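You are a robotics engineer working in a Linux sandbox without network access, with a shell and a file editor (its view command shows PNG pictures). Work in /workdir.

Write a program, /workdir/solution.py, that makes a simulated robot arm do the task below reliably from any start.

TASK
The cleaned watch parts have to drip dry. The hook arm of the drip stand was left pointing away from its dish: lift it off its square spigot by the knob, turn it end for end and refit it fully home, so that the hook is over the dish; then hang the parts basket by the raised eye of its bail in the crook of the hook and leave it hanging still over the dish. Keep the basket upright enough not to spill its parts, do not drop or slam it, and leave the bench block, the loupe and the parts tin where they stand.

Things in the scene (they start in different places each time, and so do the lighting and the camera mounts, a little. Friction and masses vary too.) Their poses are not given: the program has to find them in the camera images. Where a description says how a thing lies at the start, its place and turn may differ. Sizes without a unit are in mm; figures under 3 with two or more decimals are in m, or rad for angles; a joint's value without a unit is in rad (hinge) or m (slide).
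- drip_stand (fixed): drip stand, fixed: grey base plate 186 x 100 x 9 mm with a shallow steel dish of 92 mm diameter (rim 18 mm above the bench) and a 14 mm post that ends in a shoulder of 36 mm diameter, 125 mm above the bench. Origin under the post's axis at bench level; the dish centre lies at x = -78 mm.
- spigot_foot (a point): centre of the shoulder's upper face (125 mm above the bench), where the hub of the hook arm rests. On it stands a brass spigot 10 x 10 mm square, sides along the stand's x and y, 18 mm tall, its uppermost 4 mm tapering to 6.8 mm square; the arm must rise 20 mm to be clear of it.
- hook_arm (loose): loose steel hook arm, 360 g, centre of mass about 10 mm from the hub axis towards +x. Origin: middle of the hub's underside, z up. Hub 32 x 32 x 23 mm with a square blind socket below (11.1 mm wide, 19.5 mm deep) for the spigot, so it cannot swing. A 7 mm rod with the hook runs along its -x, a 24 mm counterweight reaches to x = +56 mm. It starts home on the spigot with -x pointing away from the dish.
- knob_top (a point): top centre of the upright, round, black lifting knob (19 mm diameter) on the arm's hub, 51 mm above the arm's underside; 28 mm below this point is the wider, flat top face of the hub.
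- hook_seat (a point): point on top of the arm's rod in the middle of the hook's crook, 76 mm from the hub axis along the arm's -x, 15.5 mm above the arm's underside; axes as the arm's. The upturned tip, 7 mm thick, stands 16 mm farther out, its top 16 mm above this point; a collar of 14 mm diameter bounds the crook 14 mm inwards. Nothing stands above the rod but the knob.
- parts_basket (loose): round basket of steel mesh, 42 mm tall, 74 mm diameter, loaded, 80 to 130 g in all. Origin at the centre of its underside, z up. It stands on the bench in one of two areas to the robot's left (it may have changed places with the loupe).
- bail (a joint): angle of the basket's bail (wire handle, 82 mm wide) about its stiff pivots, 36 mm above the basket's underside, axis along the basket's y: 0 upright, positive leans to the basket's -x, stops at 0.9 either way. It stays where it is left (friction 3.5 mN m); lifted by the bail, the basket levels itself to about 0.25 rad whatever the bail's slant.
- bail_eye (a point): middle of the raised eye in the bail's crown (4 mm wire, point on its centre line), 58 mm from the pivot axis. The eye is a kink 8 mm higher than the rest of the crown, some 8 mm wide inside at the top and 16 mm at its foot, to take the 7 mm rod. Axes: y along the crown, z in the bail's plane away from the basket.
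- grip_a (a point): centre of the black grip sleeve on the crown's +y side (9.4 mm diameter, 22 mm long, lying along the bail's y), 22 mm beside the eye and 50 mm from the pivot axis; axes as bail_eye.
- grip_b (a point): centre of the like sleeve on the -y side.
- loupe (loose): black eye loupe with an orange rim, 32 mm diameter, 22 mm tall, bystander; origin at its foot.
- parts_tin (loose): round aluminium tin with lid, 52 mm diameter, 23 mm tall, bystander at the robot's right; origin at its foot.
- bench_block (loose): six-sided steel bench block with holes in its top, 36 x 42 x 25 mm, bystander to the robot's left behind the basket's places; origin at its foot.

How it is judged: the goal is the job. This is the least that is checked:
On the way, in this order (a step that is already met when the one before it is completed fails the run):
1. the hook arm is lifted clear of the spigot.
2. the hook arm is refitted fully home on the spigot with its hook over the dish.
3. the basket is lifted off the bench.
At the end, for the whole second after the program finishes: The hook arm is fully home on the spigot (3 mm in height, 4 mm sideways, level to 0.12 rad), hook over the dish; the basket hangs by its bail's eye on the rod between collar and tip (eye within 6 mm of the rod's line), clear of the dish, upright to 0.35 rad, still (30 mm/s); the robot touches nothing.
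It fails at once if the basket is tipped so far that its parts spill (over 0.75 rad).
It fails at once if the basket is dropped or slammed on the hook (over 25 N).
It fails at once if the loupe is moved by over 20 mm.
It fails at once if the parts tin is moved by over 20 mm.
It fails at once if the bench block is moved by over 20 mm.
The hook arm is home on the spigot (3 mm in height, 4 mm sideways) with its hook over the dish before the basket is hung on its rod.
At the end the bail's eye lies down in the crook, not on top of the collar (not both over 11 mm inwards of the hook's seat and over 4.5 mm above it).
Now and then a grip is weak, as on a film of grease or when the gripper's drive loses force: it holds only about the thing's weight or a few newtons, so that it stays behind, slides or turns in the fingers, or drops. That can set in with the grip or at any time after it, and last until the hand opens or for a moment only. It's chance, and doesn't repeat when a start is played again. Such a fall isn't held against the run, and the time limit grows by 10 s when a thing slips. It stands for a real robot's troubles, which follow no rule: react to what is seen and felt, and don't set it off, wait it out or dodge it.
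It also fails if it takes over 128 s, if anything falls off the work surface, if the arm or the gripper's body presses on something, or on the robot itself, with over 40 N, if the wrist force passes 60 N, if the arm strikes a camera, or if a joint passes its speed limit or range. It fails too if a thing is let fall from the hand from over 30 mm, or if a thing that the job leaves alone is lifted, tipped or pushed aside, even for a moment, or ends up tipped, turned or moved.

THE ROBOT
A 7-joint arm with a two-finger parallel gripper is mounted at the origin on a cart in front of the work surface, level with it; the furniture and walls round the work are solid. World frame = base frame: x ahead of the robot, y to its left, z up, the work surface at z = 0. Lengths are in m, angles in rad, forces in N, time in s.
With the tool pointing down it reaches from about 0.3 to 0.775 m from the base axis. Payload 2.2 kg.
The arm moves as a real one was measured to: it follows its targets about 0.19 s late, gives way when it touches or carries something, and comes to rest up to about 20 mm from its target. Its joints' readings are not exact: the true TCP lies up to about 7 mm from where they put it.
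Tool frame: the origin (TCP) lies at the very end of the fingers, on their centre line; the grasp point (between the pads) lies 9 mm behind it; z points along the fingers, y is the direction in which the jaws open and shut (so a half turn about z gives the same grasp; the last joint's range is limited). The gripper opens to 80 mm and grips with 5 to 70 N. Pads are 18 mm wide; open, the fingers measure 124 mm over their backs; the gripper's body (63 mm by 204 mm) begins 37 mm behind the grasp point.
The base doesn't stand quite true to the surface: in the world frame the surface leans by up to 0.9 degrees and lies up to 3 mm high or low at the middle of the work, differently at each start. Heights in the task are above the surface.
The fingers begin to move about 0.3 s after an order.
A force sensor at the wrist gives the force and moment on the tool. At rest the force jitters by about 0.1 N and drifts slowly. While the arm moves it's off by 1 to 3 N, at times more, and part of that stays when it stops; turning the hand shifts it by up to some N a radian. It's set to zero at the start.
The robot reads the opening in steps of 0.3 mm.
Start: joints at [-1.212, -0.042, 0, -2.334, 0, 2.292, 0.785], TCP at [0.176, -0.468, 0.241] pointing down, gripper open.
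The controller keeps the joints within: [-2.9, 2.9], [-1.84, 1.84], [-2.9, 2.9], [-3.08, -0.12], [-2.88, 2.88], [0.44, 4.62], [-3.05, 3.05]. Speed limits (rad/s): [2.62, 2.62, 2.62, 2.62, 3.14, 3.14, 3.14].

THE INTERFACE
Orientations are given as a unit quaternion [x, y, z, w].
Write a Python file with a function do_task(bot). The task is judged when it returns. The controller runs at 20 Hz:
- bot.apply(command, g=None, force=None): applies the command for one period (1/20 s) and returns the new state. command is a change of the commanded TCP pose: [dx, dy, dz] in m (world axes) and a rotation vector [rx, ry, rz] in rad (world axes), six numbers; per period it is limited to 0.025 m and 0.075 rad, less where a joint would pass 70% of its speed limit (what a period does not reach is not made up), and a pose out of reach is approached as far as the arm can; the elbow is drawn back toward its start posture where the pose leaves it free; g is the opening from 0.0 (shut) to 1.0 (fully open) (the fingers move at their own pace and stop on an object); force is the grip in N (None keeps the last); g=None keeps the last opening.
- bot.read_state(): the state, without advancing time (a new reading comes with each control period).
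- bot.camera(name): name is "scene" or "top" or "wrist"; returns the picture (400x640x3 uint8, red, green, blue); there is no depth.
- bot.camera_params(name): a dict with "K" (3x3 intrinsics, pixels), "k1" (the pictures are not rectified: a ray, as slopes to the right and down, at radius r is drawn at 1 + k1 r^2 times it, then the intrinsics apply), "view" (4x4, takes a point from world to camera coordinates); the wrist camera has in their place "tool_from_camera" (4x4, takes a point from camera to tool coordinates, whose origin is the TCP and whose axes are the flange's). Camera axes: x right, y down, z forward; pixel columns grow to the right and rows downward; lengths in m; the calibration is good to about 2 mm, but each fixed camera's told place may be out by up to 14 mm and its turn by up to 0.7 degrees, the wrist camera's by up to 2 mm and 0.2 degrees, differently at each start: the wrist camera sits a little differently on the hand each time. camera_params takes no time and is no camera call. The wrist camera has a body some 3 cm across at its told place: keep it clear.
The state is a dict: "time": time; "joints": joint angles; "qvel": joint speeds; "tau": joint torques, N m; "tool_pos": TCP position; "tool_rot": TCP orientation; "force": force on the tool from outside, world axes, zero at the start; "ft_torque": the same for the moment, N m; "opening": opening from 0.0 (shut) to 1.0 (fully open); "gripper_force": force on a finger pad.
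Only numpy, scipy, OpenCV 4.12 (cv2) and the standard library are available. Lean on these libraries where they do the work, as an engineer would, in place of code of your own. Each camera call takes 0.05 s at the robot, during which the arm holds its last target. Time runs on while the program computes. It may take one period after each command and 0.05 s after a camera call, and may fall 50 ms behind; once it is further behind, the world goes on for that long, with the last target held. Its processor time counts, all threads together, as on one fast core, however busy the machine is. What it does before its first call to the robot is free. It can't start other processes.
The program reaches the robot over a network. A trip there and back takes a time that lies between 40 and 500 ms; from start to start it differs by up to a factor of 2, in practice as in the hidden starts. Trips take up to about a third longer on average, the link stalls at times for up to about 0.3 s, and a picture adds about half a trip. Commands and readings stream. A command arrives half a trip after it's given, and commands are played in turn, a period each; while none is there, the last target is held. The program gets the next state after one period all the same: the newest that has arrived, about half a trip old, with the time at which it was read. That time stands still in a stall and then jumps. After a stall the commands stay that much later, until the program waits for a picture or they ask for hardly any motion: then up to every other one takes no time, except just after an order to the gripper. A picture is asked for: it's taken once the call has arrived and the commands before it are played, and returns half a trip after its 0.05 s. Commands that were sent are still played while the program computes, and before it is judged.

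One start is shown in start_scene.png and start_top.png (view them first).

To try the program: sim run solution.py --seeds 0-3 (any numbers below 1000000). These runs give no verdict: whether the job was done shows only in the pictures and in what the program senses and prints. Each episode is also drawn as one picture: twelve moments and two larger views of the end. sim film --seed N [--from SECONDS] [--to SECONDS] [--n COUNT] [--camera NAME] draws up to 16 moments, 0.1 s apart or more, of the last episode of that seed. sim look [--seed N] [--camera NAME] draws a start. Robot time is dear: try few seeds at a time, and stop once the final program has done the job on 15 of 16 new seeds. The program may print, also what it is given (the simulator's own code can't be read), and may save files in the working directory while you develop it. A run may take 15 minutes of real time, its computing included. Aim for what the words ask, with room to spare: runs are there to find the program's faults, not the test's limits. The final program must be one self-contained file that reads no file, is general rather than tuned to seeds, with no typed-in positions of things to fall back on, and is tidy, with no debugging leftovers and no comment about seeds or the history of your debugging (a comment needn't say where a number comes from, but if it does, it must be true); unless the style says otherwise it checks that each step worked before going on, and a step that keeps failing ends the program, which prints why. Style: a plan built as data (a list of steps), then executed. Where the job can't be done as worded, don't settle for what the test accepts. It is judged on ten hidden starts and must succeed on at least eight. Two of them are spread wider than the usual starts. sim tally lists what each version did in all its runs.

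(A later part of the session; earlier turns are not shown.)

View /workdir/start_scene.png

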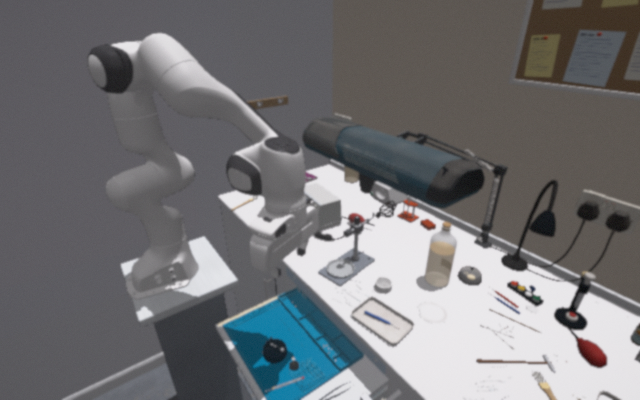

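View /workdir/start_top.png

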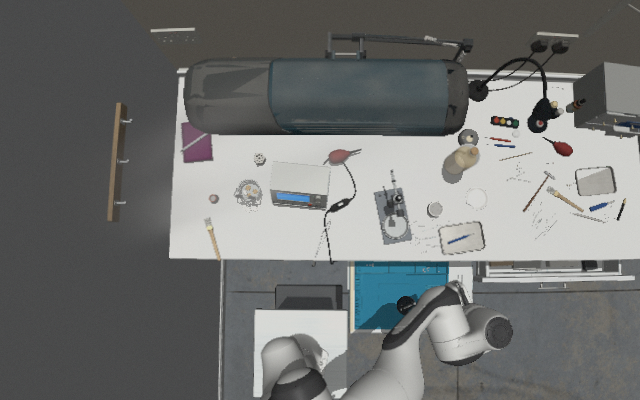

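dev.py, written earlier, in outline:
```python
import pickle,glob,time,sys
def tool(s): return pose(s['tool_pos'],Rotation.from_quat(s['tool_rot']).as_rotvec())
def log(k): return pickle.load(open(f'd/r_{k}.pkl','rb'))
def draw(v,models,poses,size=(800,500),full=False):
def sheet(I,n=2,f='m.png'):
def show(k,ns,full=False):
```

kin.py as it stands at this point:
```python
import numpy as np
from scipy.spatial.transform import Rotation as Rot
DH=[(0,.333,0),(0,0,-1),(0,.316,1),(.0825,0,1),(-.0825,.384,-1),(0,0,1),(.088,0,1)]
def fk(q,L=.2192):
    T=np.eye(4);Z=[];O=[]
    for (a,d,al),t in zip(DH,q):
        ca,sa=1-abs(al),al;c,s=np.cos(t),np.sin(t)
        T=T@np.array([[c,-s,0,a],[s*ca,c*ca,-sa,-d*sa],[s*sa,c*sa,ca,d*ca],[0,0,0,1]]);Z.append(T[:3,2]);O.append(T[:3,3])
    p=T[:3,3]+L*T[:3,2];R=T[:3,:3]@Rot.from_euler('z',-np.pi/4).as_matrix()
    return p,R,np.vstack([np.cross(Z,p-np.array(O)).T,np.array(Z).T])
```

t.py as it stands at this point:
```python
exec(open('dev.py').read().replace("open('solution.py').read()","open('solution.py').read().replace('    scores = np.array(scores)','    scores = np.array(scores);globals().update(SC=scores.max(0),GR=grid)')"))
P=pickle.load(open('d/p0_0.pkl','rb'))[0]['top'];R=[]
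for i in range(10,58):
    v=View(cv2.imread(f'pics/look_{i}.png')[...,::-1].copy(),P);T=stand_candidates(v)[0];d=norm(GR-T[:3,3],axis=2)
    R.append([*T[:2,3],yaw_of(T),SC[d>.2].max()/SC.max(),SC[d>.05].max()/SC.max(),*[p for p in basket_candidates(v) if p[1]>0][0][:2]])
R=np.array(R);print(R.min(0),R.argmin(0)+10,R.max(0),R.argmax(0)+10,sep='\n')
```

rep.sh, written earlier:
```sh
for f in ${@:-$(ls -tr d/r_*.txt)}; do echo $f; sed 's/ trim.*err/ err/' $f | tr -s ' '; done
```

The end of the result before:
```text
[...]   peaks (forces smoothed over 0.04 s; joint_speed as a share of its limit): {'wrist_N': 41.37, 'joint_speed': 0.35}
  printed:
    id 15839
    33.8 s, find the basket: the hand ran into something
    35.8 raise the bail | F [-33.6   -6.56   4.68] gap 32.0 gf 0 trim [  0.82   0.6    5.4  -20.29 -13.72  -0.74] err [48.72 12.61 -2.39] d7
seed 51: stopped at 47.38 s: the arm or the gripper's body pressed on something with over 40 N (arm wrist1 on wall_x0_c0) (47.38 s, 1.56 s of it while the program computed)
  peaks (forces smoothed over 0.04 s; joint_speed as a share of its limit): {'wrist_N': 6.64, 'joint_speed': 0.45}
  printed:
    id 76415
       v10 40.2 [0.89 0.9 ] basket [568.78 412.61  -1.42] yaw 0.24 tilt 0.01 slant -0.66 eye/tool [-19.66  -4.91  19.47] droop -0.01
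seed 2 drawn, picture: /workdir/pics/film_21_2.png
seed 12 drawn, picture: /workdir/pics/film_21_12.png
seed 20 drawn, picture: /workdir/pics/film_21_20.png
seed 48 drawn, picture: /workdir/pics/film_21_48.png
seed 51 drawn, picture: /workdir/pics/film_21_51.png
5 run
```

```bash
cd /workdir; cp d/r_* old/; sh rep.sh d/r_63624.txt | head -24; sh rep.sh d/r_30093.txt | sed -n '8,42p'; sh rep.sh d/r_15839.txt | tail -6; sh rep.sh d/r_76415.txt | tail -4; python3 -c "
from dev import *
ticks(63624,11,15,8);print();ticks(30093,38,56,10);print();ticks(15839,31,37,6);print();ticks(76415,44,48,6)" | sed 's/trim \[[^]]*\]//' | tr -s ' '
```

View /workdir/pics/film_21_48.png

View /workdir/pics/film_21_51.png

```text
d/r_63624.txt
0.0 survey the bench | F [0. 0. 0.] gap 80.1 gf 0 err [0. 0. 0.] d7
0.5 find the stand | F [0. 0. 0.] gap 80.1 gf 0 err [ 0. 0. -0.] d7
 v1 4.0 [0.94 0.97] arm [ 0. -0. -0.] yaw 3.142 tilt 0.000 held [ 10.52 -24.24 122.66] stand [ 571.5 -316.61 -1.04] -0.33
4.0 grip the knob | F [ 0.89 -0.06 0.03] gap 50.0 gf 0 err [1.45 0.92 3.65] d10
 v2 7.8 [0.93 0.97] arm [-0.13 -0.31 0.64] yaw 3.140 tilt 0.014 held [-2.56 3.5 67.06] stand [ 571.59 -315.68 -1.2 ] -0.33
11.8 lift the arm off the spigot | F [-0.03 -0.52 0.05] gap 18.5 gf 7 err [0. 0. 0.] d11
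 v3 15.4 [0.88 0.97] arm [ 0.38 -0.51 0.48] yaw 3.140 tilt 0.022 held [-2.22 0.83 56.63] stand [ 571.91 -315.06 -0.83] -0.33
 v4 16.7 [0.92 0.97] arm [ 0.41 -1.08 0.12] yaw 3.138 tilt 0.033 held [-2.11 0.89 56.76] stand [ 571.81 -315.32 -0.58] -0.33
!!! the hook arm slid in the fingers
20.1 grip the knob | F [-0.53 -0.37 0.08] gap 50.0 gf 0 err [-2.2 1.2 7.86] d10
 v5 23.1 [0.93 0.95] arm [ 0.39 -1.61 0.33] yaw 3.140 tilt 0.028 held [ 1.26 -0.62 65.76] stand [ 571.87 -315.21 -0.58] -0.33
28.1 lift the arm off the spigot | F [-4.34 1.12 2.68] gap 17.7 gf 60 err [-0. 0. -0.] d10
 v6 31.9 [0.95 0.9 ] arm [ 1.37 -0.57 25.16] yaw 3.141 tilt 0.017 held [-0.01 0.55 29.34] stand [ 571.94 -315.16 -0.99] -0.34
31.9 turn the arm | F [-0.65 0.3 -3.5 ] gap 17.7 gf 60 err [-0.83 0.56 1.68] d11
37.6 seat the arm | F [-0.67 0.26 -3.36] gap 17.7 gf 60 err [-0.29 -0.42 1.59] d11
 v7 38.9 [0.94 0.88] arm [-0.84 5.13 21.91] yaw 0.004 tilt 0.010 held [ 0.11 0.37 29.35] stand [ 573.45 -317.84 -0.16] -0.33
 v8 41.6 [0.93 0.87] arm [-0.45 0.42 20.98] yaw 0.004 tilt 0.002 held [ 0.11 0.36 29.38] stand [ 573.2 -318.27 -0.18] -0.34
 v9 45.2 [0.91 0.9 ] arm [ 0.28 -0.39 0.18] yaw -0.001 tilt 0.005 held [-0.07 0.27 29.34] stand [ 573.47 -317.2 -0.26] -0.34
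45.2 release the knob | F [-2.03 1.84 0.73] gap 17.7 gf 60 err [-0.41 -0.65 -7.07] d11
48.5 check the arm | F [-0.76 0.59 0.28] gap 50.0 gf 0 err [-3.08 1.83 -1.02] d11
 v10 49.3 [0.9 0.9] arm [ 0.24 0.96 -0.29] yaw 0.001 tilt 0.016 held [ 0.44 -5.66 77.01] stand [ 573.76 -317.75 0.02] -0.34
49.3 find the basket | F [-0.7 0.62 0.17] gap 50.0 gf 0 err [-3.03 1.8 -1. ] d11
 v11 53.9 [0.93 0.95] basket [522.56 383.12 7.91] yaw 0.04 tilt 0.03 slant -0.55 eye/tool [-25.45 -41.19 103.52] droop -0.05
 v3 14.1 [0.88 0.94] arm [ 0.01 -2.63 24.97] yaw 3.137 tilt 0.028 held [-1.22 0.18 29.13] stand [ 495.39 -369.27 6.85] -0.27
14.1 turn the arm | F [-0.25 0.39 -3.55] gap 17.7 gf 60 err [-0.1 -0.08 1.21] d9
19.9 seat the arm | F [ 0.91 -0.43 -3.34] gap 17.7 gf 60 err [-0.29 0.22 1.89] d9
 v4 20.8 [0.93 0.95] arm [-0.6 1.46 22.79] yaw 0.008 tilt 0.025 held [-1.14 0.01 29.15] stand [ 497.08 -366.07 6.9 ] -0.27
 v5 23.3 [0.92 0.93] arm [ 0.89 2.61 21.64] yaw 0.006 tilt 0.002 held [-1.08 0.03 29.1 ] stand [ 495.94 -367.49 7.02] -0.27
 v6 25.3 [0.95 0.93] arm [-0.33 -1.27 20.66] yaw 0.001 tilt 0.001 held [-1.14 0.02 29.15] stand [ 496.46 -366.8 6.87] -0.27
 v7 27.5 [0.94 0.94] arm [-0.12 0. 19.64] yaw -0.001 tilt 0.002 held [-1.11 0.01 29.07] stand [ 496.82 -366.25 7.06] -0.27
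 v8 30.8 [0.89 0.92] arm [0.39 0.28 0.18] yaw 0.003 tilt 0.006 held [-1.14 -0.08 29.11] stand [ 496.33 -366.64 7.03] -0.27
30.8 release the knob | F [-0.84 0.75 1. ] gap 17.7 gf 60 err [ 0.16 -0.09 -7.19] d9
34.0 check the arm | F [ 0.72 -0.04 0.77] gap 50.0 gf 0 err [-3.2 2.2 -0.8] d9
 v9 34.6 [0.92 0.97] arm [ 0.44 1.34 -0.52] yaw 0.005 tilt 0.019 held [ 0.46 -6.87 76.73] stand [ 496.35 -366.91 7.44] -0.27
34.6 find the basket | F [ 0.69 -0.1 0.73] gap 50.0 gf 0 err [-3.04 2.08 -0.71] d9
 v10 38.6 [0.76 0.9 ] basket [583.08 168.6 2.47] yaw 3.09 tilt 0.01 slant 0.63 eye/tool [-23.19 -29.94 111.13] droop 0.04
38.6 raise the bail | F [0.01 1.16 0.51] gap 32.0 gf 0 err [-0.29 2.13 -2.17] d9
 v11 42.5 [0.89 0.96] basket [583.9 171.7 5.14] yaw 3.09 tilt 0.00 slant 0.65 eye/tool [-20.07 -5.41 19.25] droop -0.02
52.5 grip a sleeve | F [0.42 0.14 0.1 ] gap 32.0 gf 0 err [ 3.82 -3.93 -0.79] d9
 v12 56.3 [0.9 0.9] basket [580.79 171.44 4.45] yaw 3.03 tilt 0.02 slant -0.18 eye/tool [ 22.18 4.99 -15.42] droop -0.01
!!! the bail is not as expected
56.3 find the basket | F [0.21 0.19 0.2 ] gap 32.0 gf 0 err [-0.19 0.41 -0.61] d9
 v13 59.2 [0.92 0.89] basket [581.49 171.12 5.08] yaw 3.03 tilt 0.02 slant -0.18 eye/tool [-6.81 8.51 99.61] droop -0.01
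59.2 raise the bail | F [0.16 0.52 0.33] gap 32.0 gf 0 err [-1. -2.5 -0.64] d9
 v14 64.0 [0.92 0.94] basket [581.17 170.89 4.36] yaw 3.03 tilt 0.02 slant -0.19 eye/tool [-23.25 8.97 19.35] droop -0.00
73.2 grip a sleeve | F [0.4 0.15 0.08] gap 32.0 gf 0 err [-0.25 1.06 -1. ] d9
 v15 76.9 [0.9 0.93] basket [577.44 169.37 4.28] yaw 3.02 tilt 0.02 slant -0.08 eye/tool [ 21.22 0.21 -16.36] droop 0.01
78.5 lift the basket | F [ 0.51 0.17 -0. ] gap 8.3 gf 50 err [0.07 0.35 0.03] d9
 v16 81.3 [0.93 0.9 ] basket [580.67 170.76 46.17] yaw 3.03 tilt 0.03 slant -0.08 eye/tool [ 21.23 -0.51 -15.93] droop 0.01
81.3 bring the basket to the hook | F [ 0.34 -0.01 -1.15] gap 8.3 gf 50 err [-2.6 -0.87 5.93] d9
 v17 88.8 [0.92 0.92 0.87 0.87] basket [ 370.72 -332.22 83.15] yaw -0.27 tilt 0.08 slant -0.07 eye/tool [ 21.27 -0.28 -16.15] droop 0.01 EYE [-47.55 0.72 28.31]
88.8 thread the bail | F [-0.63 0.44 -0.92] gap 8.3 gf 50 err [0.1 1.43 1.44] d9
91.2 lower the basket | F [-0.57 0.29 -1.24] gap 8.3 gf 50 err [1.52 1.13 0.13] d9
 v18 92.3 [0.86 0.94 0.87 0.91] basket [ 419.6 -346.3 68.16] yaw -0.26 tilt 0.04 slant -0.04 eye/tool [ 21.19 -0.29 -15.99] droop 0.01 EYE [ 0.69 -3.24 13.13]
 v19 94.8 [0.86 0.93 0.9 0.9 ] basket [ 419.91 -343.7 68.78] yaw -0.26 tilt 0.04 slant -0.04 eye/tool [ 21.23 -0.28 -16.1 ] droop 0.01 EYE [ 0.79 1.04 13.81]
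 v20 97.5 [0.87 0.91 0.86 0.85] basket [ 419.25 -346.38 54.75] yaw -0.26 tilt 0.04 slant -0.04 eye/tool [ 21.16 -0.28 -16.03] droop 0.01 EYE [ 0.28 -0.26 -0.43]
97.5 release the basket | F [-0.22 0.36 -0.36] gap 8.3 gf 50 err [-0.3 0.47 -1.38] d9
100.9 check the basket | F [-0.7 0.48 -0.28] gap 32.0 gf 0 err [-2.96 3.01 -0.43] d9
 v8 31.1 [0.93 0.95] arm [ 0.37 -0.17 0.01] yaw 0.003 tilt 0.008 held [ 0.2 -5.95 76.75] stand [ 483.73 -347.77 1.68] 0.12
31.1 find the basket | F [-0.76 0.57 0.15] gap 50.0 gf 0 err [-2.99 2.22 -0.64] d7
!!! the hand ran into something
33.8 find the basket | F [-28.06 -5.76 3.48] gap 32.0 gf 0 err [ 1.3 -29.01 1.13] d7
 v9 35.8 [0.88 0.98] basket [653.67 165.72 0.4 ] yaw 2.58 tilt 0.01 slant 0.58 eye/tool [ 43.48 31.71 108.27] droop 0.24
35.8 raise the bail | F [-33.6 -6.56 4.68] gap 32.0 gf 0 err [48.72 12.61 -2.39] d7
31.8 find the basket | F [-0.02 0.38 0.13] gap 50.0 gf 0 err [-3.09 1.99 -0.94] d8
 v9 36.5 [0.93 0.99] basket [570.25 410.28 -1.98] yaw 0.23 tilt 0.00 slant -0.66 eye/tool [ -6.16 -31.11 119.64] droop -0.15
36.5 raise the bail | F [-0.7 0.81 -0.04] gap 32.0 gf 0 err [-4.91 10.32 -5.01] d8
 v10 40.2 [0.89 0.9 ] basket [568.78 412.61 -1.42] yaw 0.24 tilt 0.01 slant -0.66 eye/tool [-19.66 -4.91 19.47] droop -0.01
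11.04 [ 571. -314. 154.] err [ 0.4 -1.4 -0.7 -4.5 -2.1 2.6] q [-0.52 0.5 0.02 -1.82 -0.01 2.33 2.19] F [-0.1 -0.2 0.1] 38.4 0
11.44 [ 571. -314. 154.] err [ 0.4 -1.4 -0.7 -4.5 -2.1 2.6] q [-0.52 0.5 0.02 -1.82 -0.01 2.33 2.19] F [-0.1 -0.5 0.1] 18.0 45
11.82 [ 571. -316. 154.] err [-0. -0. -0. -0. 0. 0.] q [-0.52 0.5 0.02 -1.82 -0.01 2.33 2.19] F [-0. -0.5 0.1] 18.5 7
12.23 [ 571. -316. 162.] err [ 0.1 -0.1 -8.7 -0.6 0.3 0.1] q [-0.52 0.5 0.02 -1.82 -0.01 2.33 2.19] F [ 0.3 -0.3 0.2] 18.5 7
12.64 [ 571. -315. 179.] err [ 0.8 0. -22.9 2.4 2.9 -0.6] q [-0.52 0.5 0.02 -1.81 -0.01 2.32 2.19] F [-1.5 0.6 -0. ] 18.5 7
13.04 [ 571. -315. 180.] err [ 0.5 -2.2 -8.8 1. 5.5 -0.8] q [-0.51 0.48 0.01 -1.8 -0.01 2.29 2.19] F [-1.8 -0.5 -0.8] 18.5 7
13.39 [ 571. -315. 180.] err [ 2. -1.6 3.9 -5.4 -2.5 4.3] q [-0.51 0.46 0.01 -1.8 -0.01 2.28 2.18] F [ 0.3 -0.6 -0.3] 0.6 0
13.81 [ 571. -315. 180.] err [ 1.7 -0.1 4.5 -4.6 -0.7 3.6] q [-0.51 0.45 0. -1.8 -0.01 2.27 2.19] F [-0.2 0.1 0.1] 0.6 0
14.24 [ 571. -315. 180.] err [ 1. -1.7 3.8 -1.2 3.2 -2.9] q [-0.5 0.46 -0. -1.8 -0. 2.27 2.19] F [-0.4 -0.6 -0.1] 0.6 0
14.63 [ 571. -315. 180.] err [ 0.7 -0.3 2.4 -5.7 -1. 3.6] q [-0.5 0.45 -0. -1.81 -0. 2.28 2.18] F [-0.4 0.4 0.3] 0.6 0

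39.08 [577. 198. 195.] err [ 0.4 -2.4 2.2 -10. -20.3 8. ] q [ 0.14 0.32 0.2 -1.98 -0.11 2.31 -0.39] F [0.4 0. 0.4] 32.0 0
39.54 [559. 195. 135.] err [ 18.5 0.1 62.3 -1.3 123.9 42.3] q [ 0.14 0.32 0.2 -1.98 -0.11 2.31 -0.39] F [0.4 0.2 0.2] 32.0 0
40.07 [550. 194. 105.] err [22.1 0.9 54.1 -1.9 98.6 32.7] q [ 0.21 0.34 0.13 -2.1 -0.17 2.53 -0.3 ] F [ 0.9 0.8 -0. ] 32.0 0
40.57 [550. 194. 105.] err [ 1.2 -0.7 -0.3 -16.5 14.6 9.8] q [ 0.32 0.38 0.02 -2.22 -0.3 2.77 -0.14] F [0.6 0.1 0.5] 32.0 0
41.06 [550. 194. 105.] err [ 2.2 -1.9 0. -22.4 9.5 10.3] q [ 0.34 0.38 -0.01 -2.22 -0.3 2.77 -0.14] F [0.5 0.3 0.4] 32.0 0
41.58 [550. 194. 105.] err [ 1.5 0.4 2.6 -6.8 -7.7 4.9] q [ 0.36 0.38 -0.02 -2.24 -0.28 2.8 -0.14] F [-0.1 0.5 0.5] 32.0 0
43.02 [550. 194. 103.] err [ 0.4 -0.2 4.1 -2.4 -5.5 -6.6] q [ 0.38 0.38 -0.04 -2.24 -0.26 2.81 -0.15] F [0.6 0.1 0.3] 32.0 0
43.53 [555. 195. 79.] err [ -2.5 -2.8 26.1 -9.6 23.4 -19.8] q [ 0.38 0.38 -0.05 -2.23 -0.24 2.81 -0.15] F [ 1.6 -0.1 0.2] 32.0 0
44.04 [557. 196. 73.] err [-6.6 -1.7 16.2 -6. 12.6 -0.2] q [ 0.41 0.42 -0.07 -2.25 -0.25 2.87 -0.16] F [-1. -0.1 1. ] 32.0 0
44.52 [557. 196. 73.] err [-1.1 -0.8 3.2 0.4 -1. 0.1] q [ 0.42 0.46 -0.09 -2.23 -0.24 2.92 -0.16] F [ 0.9 -0.2 1.1] 32.0 0
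45.04 [557. 196. 73.] err [ 1.4 0.1 1.8 1.2 -1.8 -4.1] q [ 0.43 0.47 -0.1 -2.23 -0.23 2.92 -0.17] F [1.6 0.5 0.3] 32.0 0
45.50 [557. 196. 73.] err [ 0. 1.1 1.3 1.6 -3.7 4. ] q [ 0.44 0.47 -0.11 -2.23 -0.22 2.92 -0.18] F [-0.3 0.2 0.7] 32.0 0
46.02 [557. 196. 73.] err [ 1.4 -0.1 0.3 0.1 -1.7 -0.3] q [ 0.45 0.47 -0.11 -2.23 -0.21 2.92 -0.19] F [0.9 0.2 0.1] 32.0 0
46.53 [557. 196. 73.] err [ 0.7 0.2 0.2 0.1 -1.9 0.9] q [ 0.46 0.47 -0.12 -2.23 -0.2 2.92 -0.19] F [ 1.2 -0.2 0.3] 32.0 0
47.03 [557. 196. 73.] err [ 0.8 0.2 0.3 -1.3 -2.6 1.5] q [ 0.46 0.47 -0.12 -2.23 -0.2 2.92 -0.19] F [0.5 0.1 0.4] 20.4 0
47.53 [557. 196. 73.] err [ 0.8 0.2 0.4 -2.6 -4.3 2. ] q [ 0.46 0.47 -0.13 -2.23 -0.2 2.92 -0.19] F [ 0.5 0.1 -0.4] 8.3 50
48.04 [563. 195. 77.] err [ -4.7 -0. -4.2 -10.3 -179.1 -6.8] q [ 0.47 0.47 -0.13 -2.23 -0.19 2.92 -0.19] F [-0.8 0.9 2.3] 8.3 50
48.53 [571. 195. 81.] err [ -13.4 1.2 -4.4 -17.5 -284.1 4.4] q [ 0.4 0.47 -0.06 -2.17 -0.09 2.77 -0.31] F [ 0.3 0.7 -0.1] 8.3 50
49.03 [579. 194. 83.] err [ -15.7 -3.5 0.1 -33.2 -270.8 -14.6] q [ 0.32 0.52 0.01 -1.98 0.01 2.42 -0.41] F [ 2. 0.7 -1.4] 8.3 50
49.42 [581. 194. 83.] err [ -12.4 -3.7 2.2 -22.1 -179.3 8.8] q [ 0.28 0.59 0.03 -1.83 0.05 2.21 -0.47] F [ 1.5 0.1 -0.3] 8.3 50
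50.01 [581. 194. 83.] err [ -2.8 -0.8 -1.3 -1.5 -12.8 6.4] q [ 0.25 0.71 0.05 -1.61 0.1 1.95 -0.51] F [ 0.1 -0.8 -0.1] 8.3 50
50.54 [581. 194. 83.] err [-3.8 3.5 -0.1 5.1 -3.7 6.5] q [ 0.24 0.72 0.05 -1.6 0.1 1.94 -0.51] F [ 0.5 -0. -0.7] 8.3 50
51.02 [581. 194. 83.] err [-3.1 4. 0.1 6.4 -6.1 8.8] q [ 0.24 0.72 0.06 -1.6 0.1 1.94 -0.51] F [ 0.8 0. -1. ] 8.3 50
51.53 [581. 194. 83.] err [-3.9 4. 0.8 4. -2.1 5.9] q [ 0.24 0.72 0.06 -1.6 0.1 1.94 -0.5 ] F [ 0.2 0.1 -0.8] 8.3 50
52.04 [581. 194. 83.] err [-3.8 3.9 0.8 4. -2.1 5.7] q [ 0.24 0.72 0.06 -1.6 0.1 1.94 -0.5 ] F [0.5 0.2 0.1] 15.2 0
52.54 [581. 194. 83.] err [-3.8 3.9 0.8 4.1 -2.1 5.7] q [ 0.24 0.72 0.06 -1.6 0.1 1.94 -0.5 ] F [0.4 0.1 0.2] 32.0 0
53.02 [581. 178. 83.] err [-3.7 20. 1. 7.2 75.3 5.2] q [ 0.24 0.72 0.06 -1.6 0.1 1.94 -0.5 ] F [ 0.7 -0.1 -0.2] 32.0 0
53.53 [581. 153. 83.] err [ 7.3 37.3 -2.8 12.2 126.1 5.9] q [ 0.24 0.7 0.05 -1.63 0.09 2.02 -0.51] F [0.5 0.3 0.4] 32.0 0
54.02 [581. 149. 83.] err [ 11.3 11.4 -5.1 9.2 60.6 -11.7] q [ 0.22 0.65 0.03 -1.74 0.07 2.15 -0.53] F [ 0.7 -0.2 0.3] 32.0 0
54.54 [581. 149. 83.] err [ 5.2 1.9 -2.8 4.1 2.6 1.1] q [ 0.22 0.59 0.02 -1.84 0.06 2.25 -0.54] F [0.6 0.1 0.9] 32.0 0
55.04 [581. 149. 83.] err [ 2.4 0.5 -0.1 1.6 -0.4 3.6] q [ 0.22 0.58 0.02 -1.85 0.05 2.26 -0.54] F [ 0.8 -0.2 -0.3] 32.0 0
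55.48 [581. 149. 83.] err [ 1.2 -0.8 0.6 1.5 8.3 -5.6] q [ 0.21 0.58 0.02 -1.85 0.06 2.24 -0.54] F [0.4 0.3 0.4] 32.0 0

31.19 [ 484. -342. 203.] err [ 3. -2.2 0.6 -14.7 -19.7 0.1] q [-0.62 0.26 0.01 -2.05 -0. 2.35 -1.52] F [-0.9 0.5 -0.1] 50.0 0
31.49 [ 485. -337. 203.] err [ 1.2 -7.5 0.7 -14.8 -19.8 1.4] q [-0.62 0.26 0.01 -2.05 -0. 2.35 -1.52] F [-0.9 0.5 -0.1] 50.0 0
31.78 [ 505. -279. 202.] err [-18.4 -65.8 1.7 -15.7 -21.3 15.5] q [-0.62 0.26 0.01 -2.05 -0. 2.35 -1.52] F [-0.8 0.2 -0.2] 48.3 0
32.09 [ 534. -193. 201.] err [ -34. -127.6 1.5 -11.3 -21.6 38.3] q [-0.59 0.26 0.02 -2.06 -0. 2.35 -1.48] F [-1.9 -1. 0. ] 32.0 0
32.38 [ 563. -108. 199.] err [ -31.6 -130.8 0.5 2.8 -16.1 40.6] q [-0.49 0.24 0.06 -2.09 -0.01 2.35 -1.31] F [-1. 0.4 0.1] 32.0 0
32.67 [592. -23. 198.] err [ -34.2 -128.4 2.8 2.8 -15.2 42.7] q [-0.38 0.22 0.11 -2.11 -0.03 2.35 -1.12] F [-0.4 0.6 -0.3] 32.0 0
32.97 [620. 62. 196.] err [ -45.6 -131.7 5.4 -1.2 -19.7 43.6] q [-0.27 0.23 0.15 -2.1 -0.05 2.35 -0.94] F [-1.8 0.7 0.8] 32.0 0
33.29 [646. 138. 195.] err [ -45.6 -116.4 8.8 -3.1 -27.9 40.2] q [-0.13 0.28 0.17 -2.02 -0.07 2.33 -0.75] F [-0.1 -0.9 -0.9] 32.0 0
33.59 [652. 156. 195.] err [-46.1 -60.4 4.4 -14.8 25. 7.8] q [-0.01 0.35 0.18 -1.92 -0.09 2.24 -0.58] F [-24.6 -4.6 2.7] 32.0 0
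33.87 [605. 108. 199.] err [ -1.6 34.2 -1.5 -7.9 28.5 -11.3] q [ 0.07 0.39 0.18 -1.85 -0.09 2.17 -0.48] F [-32.3 -5.7 4. ] 32.0 0
34.20 [609. 112. 199.] err [ -6.3 22.4 -2.3 -19. 36.2 1.1] q [ 0.08 0.39 0.15 -1.86 -0.09 2.16 -0.5 ] F [-8.4 2.9 1.2] 32.0 0
34.49 [642. 146. 196.] err [-38.6 -36. 2.8 -39.5 53.5 -3.9] q [ 0.07 0.37 0.13 -1.88 -0.09 2.18 -0.54] F [-5.9 0.3 -0.4] 32.0 0
34.78 [652. 156. 195.] err [-48. -39.7 4.3 -41. 57.6 1.6] q [ 0.08 0.37 0.12 -1.88 -0.09 2.18 -0.53] F [-20.6 -5. 1.8] 32.0 0
35.08 [652. 156. 195.] err [-48.4 -16. 2.4 -42.7 66.2 -7.7] q [ 0.13 0.39 0.12 -1.85 -0.08 2.16 -0.49] F [-33. -6.8 4.4] 32.0 0
36.08 [652. 156. 195.] err [-48.7 -12.6 2.4 -42.3 72.3 -15.8] q [ 0.16 0.39 0.09 -1.84 -0.07 2.15 -0.49] F [-34.5 -6.4 5.3] 32.0 0
36.39 [650. 162. 184.] err [-46.8 -18.4 13.9 -38.5 108.7 54.6] q [ 0.16 0.39 0.09 -1.84 -0.07 2.15 -0.49] F [-34.5 -6.4 5.4] 32.0 0

44.01 [536. 428. 66.] err [ 1.2 0.4 0.1 0.6 -1.6 2.2] q [ 0.79 0.68 -0.12 -1.88 -0.19 2.82 -0.15] F [1. 0.7 0.4] 32.0 0
44.30 [536. 428. 66.] err [ 1.3 0.2 -0.2 -0.8 0. -1.1] q [ 0.79 0.68 -0.12 -1.87 -0.18 2.82 -0.15] F [0.3 0.3 0.3] 32.0 0
44.59 [536. 428. 66.] err [ 0.5 0.6 -0.2 -1.1 -0.6 0.9] q [ 0.8 0.68 -0.12 -1.88 -0.18 2.82 -0.15] F [ 0.1 0.5 -0. ] 32.0 0
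44.90 [536. 428. 66.] err [ 0.7 0.4 -0.1 -1.6 -1.2 0.9] q [ 0.8 0.68 -0.12 -1.88 -0.18 2.82 -0.15] F [ 0. 0.5 -0. ] 16.3 0
45.19 [536. 428. 66.] err [ 0.7 0.5 -0.1 -2.2 -1.7 1.2] q [ 0.8 0.68 -0.13 -1.88 -0.18 2.82 -0.15] F [ 0. 0.4 -0.5] 8.3 50
45.50 [537. 428. 67.] err [ -1. 0. -1.4 9.9 -53. 1.5] q [ 0.8 0.68 -0.13 -1.88 -0.18 2.82 -0.15] F [ 0. 0.4 -1. ] 8.3 50
45.81 [542. 429. 70.] err [ -5.2 -1.4 -4.5 40.1 -174. 3. ] q [ 0.8 0.68 -0.13 -1.88 -0.18 2.82 -0.16] F [-0. 0.1 -0.5] 8.3 50
46.10 [546. 430. 73.] err [ -10.1 -2.4 -4.3 46.5 -233.9 -4.1] q [ 0.77 0.68 -0.1 -1.83 -0.13 2.72 -0.2 ] F [-0.1 0.9 -0.4] 8.3 50
46.37 [551. 431. 75.] err [ -11.6 -6.7 -2.2 40.9 -243.4 -15. ] q [ 0.72 0.7 -0.04 -1.74 -0.07 2.54 -0.27] F [ 1.6 0.4 -1.1] 8.3 50
46.67 [556. 433. 76.] err [ -11.3 -17.5 -1.8 30. -247.9 -10.1] q [ 0.66 0.74 -0.01 -1.63 -0.03 2.35 -0.34] F [ 1.4 -0.7 -1.5] 8.3 50
47.01 [560. 434. 77.] err [ -5.9 -33.6 -1.9 15.8 -222.4 1. ] q [ 0.6 0.79 0.02 -1.5 -0. 2.16 -0.4 ] F [ 1.4 0.4 -0.2] 8.3 50
```

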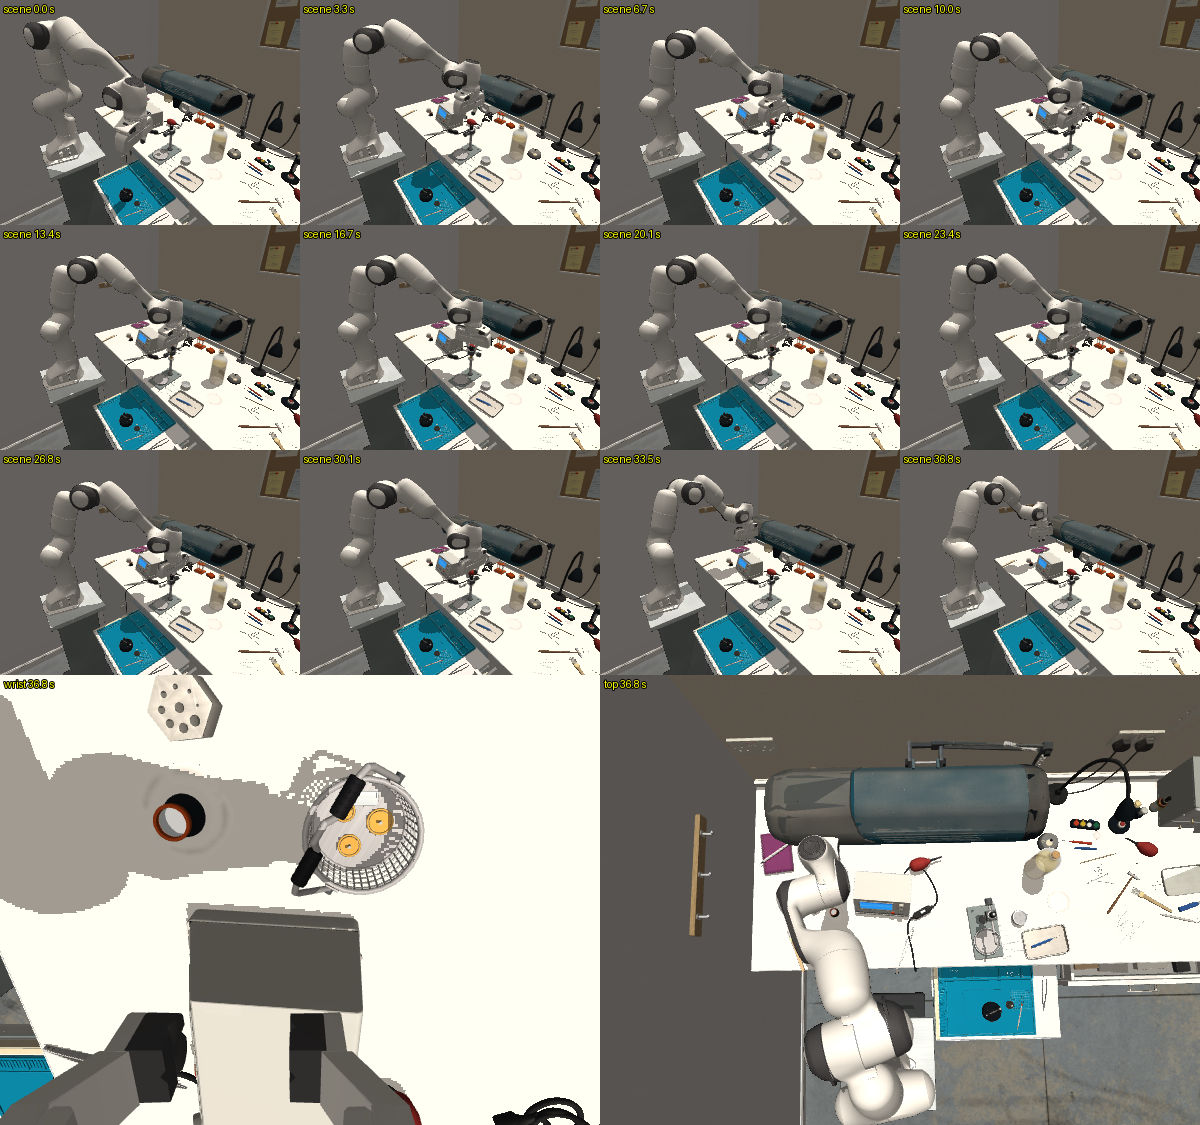

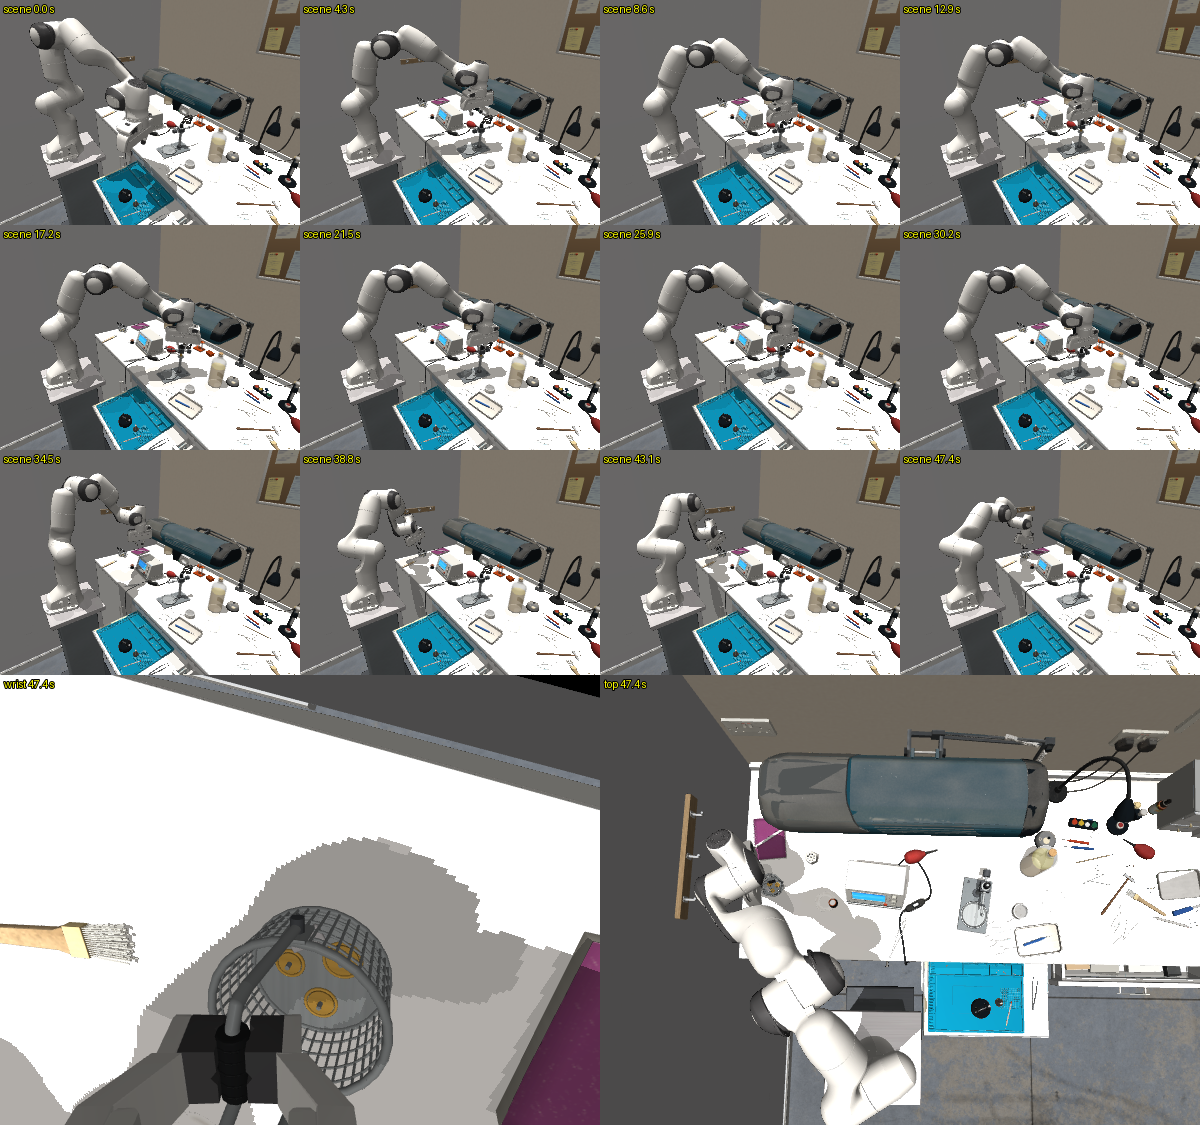

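```bash
cd /workdir; cat > t.py <<'E'
from dev import *
from kin import DH
def frames(q):
    T=np.eye(4);F=[]
    for (a,d,tw),t in zip(DH,q): T=T@pose(a*X,tw*np.pi/2*X)@pose(d*Z,t*Z);F.append(T)
    return F
for k,a,b,st in ((76415,34.3,37.5,6),(76415,45.8,48,4),(30093,49,54,8)):
  for g,tr,s in [t for t in log(k)['ticks'] if a<t[2]['time']<b][::st]:
    F=frames(s['joints']);T=tool(s);print(k,s['time'],'bulge',transform(F[4],.09*Y)*1e3,'cam',transform(T,np.array([.081,.018,-.0915]))*1e3,'top',transform(T,-.27*Z)*1e3,difference(T,g)[:3]*1e3)
for k in (30093,):
  t=max(log(k)['ticks'],key=lambda t:norm(t[2]['force']));print(t[2]['time'],t[2]['force'],t[2]['tool_pos']*1e3)
P,I=pickle.load(open('d/p0_0.pkl','rb'));out=[]
for n in ('scene','top'):
    v=View(I[n],P[n]);im=cv2.resize(I[n][...,::-1],None,fx=2.5,fy=2.5,interpolation=cv2.INTER_CUBIC)
    for b in (Box((705,-480,215),(900,340,330),10),Box((500,-80,0),(635,118,98),10)):
        for u in v.project(np.vstack(b.lines)[:,:3]): cv2.circle(im,((u+.5)*2.5).astype(int),1,(0,0,255),-1)
    out.append(im[100:800,300:1400])
sheet(out,1)
E
python3 t.py
```

View /workdir/m.png

```text
76415 34.3417 bulge [465.07 133.28 421.75] cam [586.78 135.93 293.86] top [564.54  56.04 472.38] [   4.72 -217.18    5.62]
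76415 34.6417 bulge [441.3  203.96 422.68] cam [574.66 224.39 296.02] top [551.93 144.98 474.7 ] [  -4.9  -218.89    9.02]
76415 34.95 bulge [428.93 274.19 421.03] cam [570.84 314.69 296.59] top [547.   233.85 474.47] [  -5.86 -182.43    9.5 ]
76415 35.2583 bulge [424.16 346.74 420.98] cam [568.43 405.38 295.91] top [547.09 323.81 473.78] [ -7.36 -95.21   8.82]
76415 35.5583 bulge [422.54 410.63 420.5 ] cam [566.03 482.6  294.59] top [547.56 399.91 472.27] [ -9.17 -17.86   7.29]
76415 36.9167 bulge [433.69 423.07 416.21] cam [580.27 491.47 291.08] top [557.88 412.34 469.92] [  4.98 -10.36   5.12]
76415 37.2167 bulge [433.69 423.07 416.21] cam [580.27 491.46 291.08] top [557.88 412.33 469.92] [ 13.65 -11.4   31.59]
76415 45.8083 bulge [352.99 404.28 238.21] cam [506.93 504.22 158.18] top [458.37 409.24 323.62] [-5.24 -1.4  -4.54]
76415 46.0083 bulge [359.54 412.39 246.7 ] cam [512.8  505.63 159.06] top [468.34 414.61 327.83] [-7.96 -2.94 -5.1 ]
76415 46.1917 bulge [367.09 418.5  258.52] cam [513.   505.6  160.54] top [480.69 415.93 332.78] [-14.47  -4.45  -5.38]
76415 46.3667 bulge [388.57 429.83 275.33] cam [527.81 506.87 164.03] top [507.36 422.23 340.57] [-11.6   -6.66  -2.19]
76415 46.5917 bulge [409.07 436.73 290.28] cam [537.35 504.07 164.32] top [532.92 425.18 344.6 ] [-14.2  -13.2   -0.85]
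76415 46.7917 bulge [426.99 436.9  296.6 ] cam [545.05 497.85 161.94] top [553.52 422.33 343.52] [-13.72 -21.87  -2.27]
76415 47.0083 bulge [456.84 437.25 305.05] cam [563.   489.03 159.79] top [586.07 418.46 342.09] [ -5.89 -33.62  -1.93]
76415 47.1917 bulge [478.22 437.64 311.27] cam [572.5  481.79 156.48] top [609.5  416.29 338.38] [ -4.73 -43.21  -1.43]
30093 49.0333 bulge [469.13 252.07 309.43] cam [593.83 271.57 171.61] top [584.12 194.06 352.29] [-15.66  -3.48   0.12]
30093 49.425 bulge [510.49 254.76 322.87] cam [609.87 271.11 169.81] top [627.78 191.63 349.  ] [-12.38  -3.66   2.15]
30093 49.8 bulge [550.29 256.9  328.02] cam [625.77 271.87 163.3 ] top [668.36 190.59 337.44] [-8.09 -2.    1.41]
30093 50.2333 bulge [563.72 258.18 327.35] cam [633.08 274.3  160.57] top [681.34 190.58 332.06] [-3.65  1.62 -0.55]
30093 50.6417 bulge [563.33 259.73 327.77] cam [632.75 276.71 161.41] top [681.07 192.37 332.58] [-3.2   4.09 -0.31]
30093 51.0167 bulge [563.9  259.63 328.19] cam [633.25 276.58 161.6 ] top [681.65 192.27 332.76] [-3.08  4.04  0.06]
30093 51.425 bulge [564.2  259.72 329.08] cam [633.12 276.49 161.92] top [682.04 192.47 333.08] [-4.02  3.98  0.93]
30093 51.8417 bulge [564.06 259.65 328.92] cam [633.07 276.47 161.92] top [681.89 192.4  333.08] [-3.81  3.92  0.78]
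30093 52.25 bulge [564.05 259.65 328.92] cam [633.07 276.47 161.92] top [681.89 192.41 333.08] [-3.82  3.92  0.79]
30093 52.6333 bulge [564.05 259.66 328.93] cam [633.07 276.48 161.92] top [681.89 192.41 333.08] [-3.82  4.06  0.79]
30093 53.025 bulge [564.16 259.58 328.98] cam [633.1  276.36 161.9 ] top [682.   192.33 333.06] [-3.72 20.04  1.04]
30093 53.4417 bulge [563.55 257.01 327.51] cam [636.79 273.53 162.13] top [681.05 189.41 334.5 ] [ 1.75 37.4   0.22]
30093 53.825 bulge [553.6  233.41 317.26] cam [642.17 246.59 160.8 ] top [667.43 162.11 336.79] [15.02 19.77 -6.25]
65.1417 [-18.99   0.49   6.93] [588.72 193.93 114.58]
```

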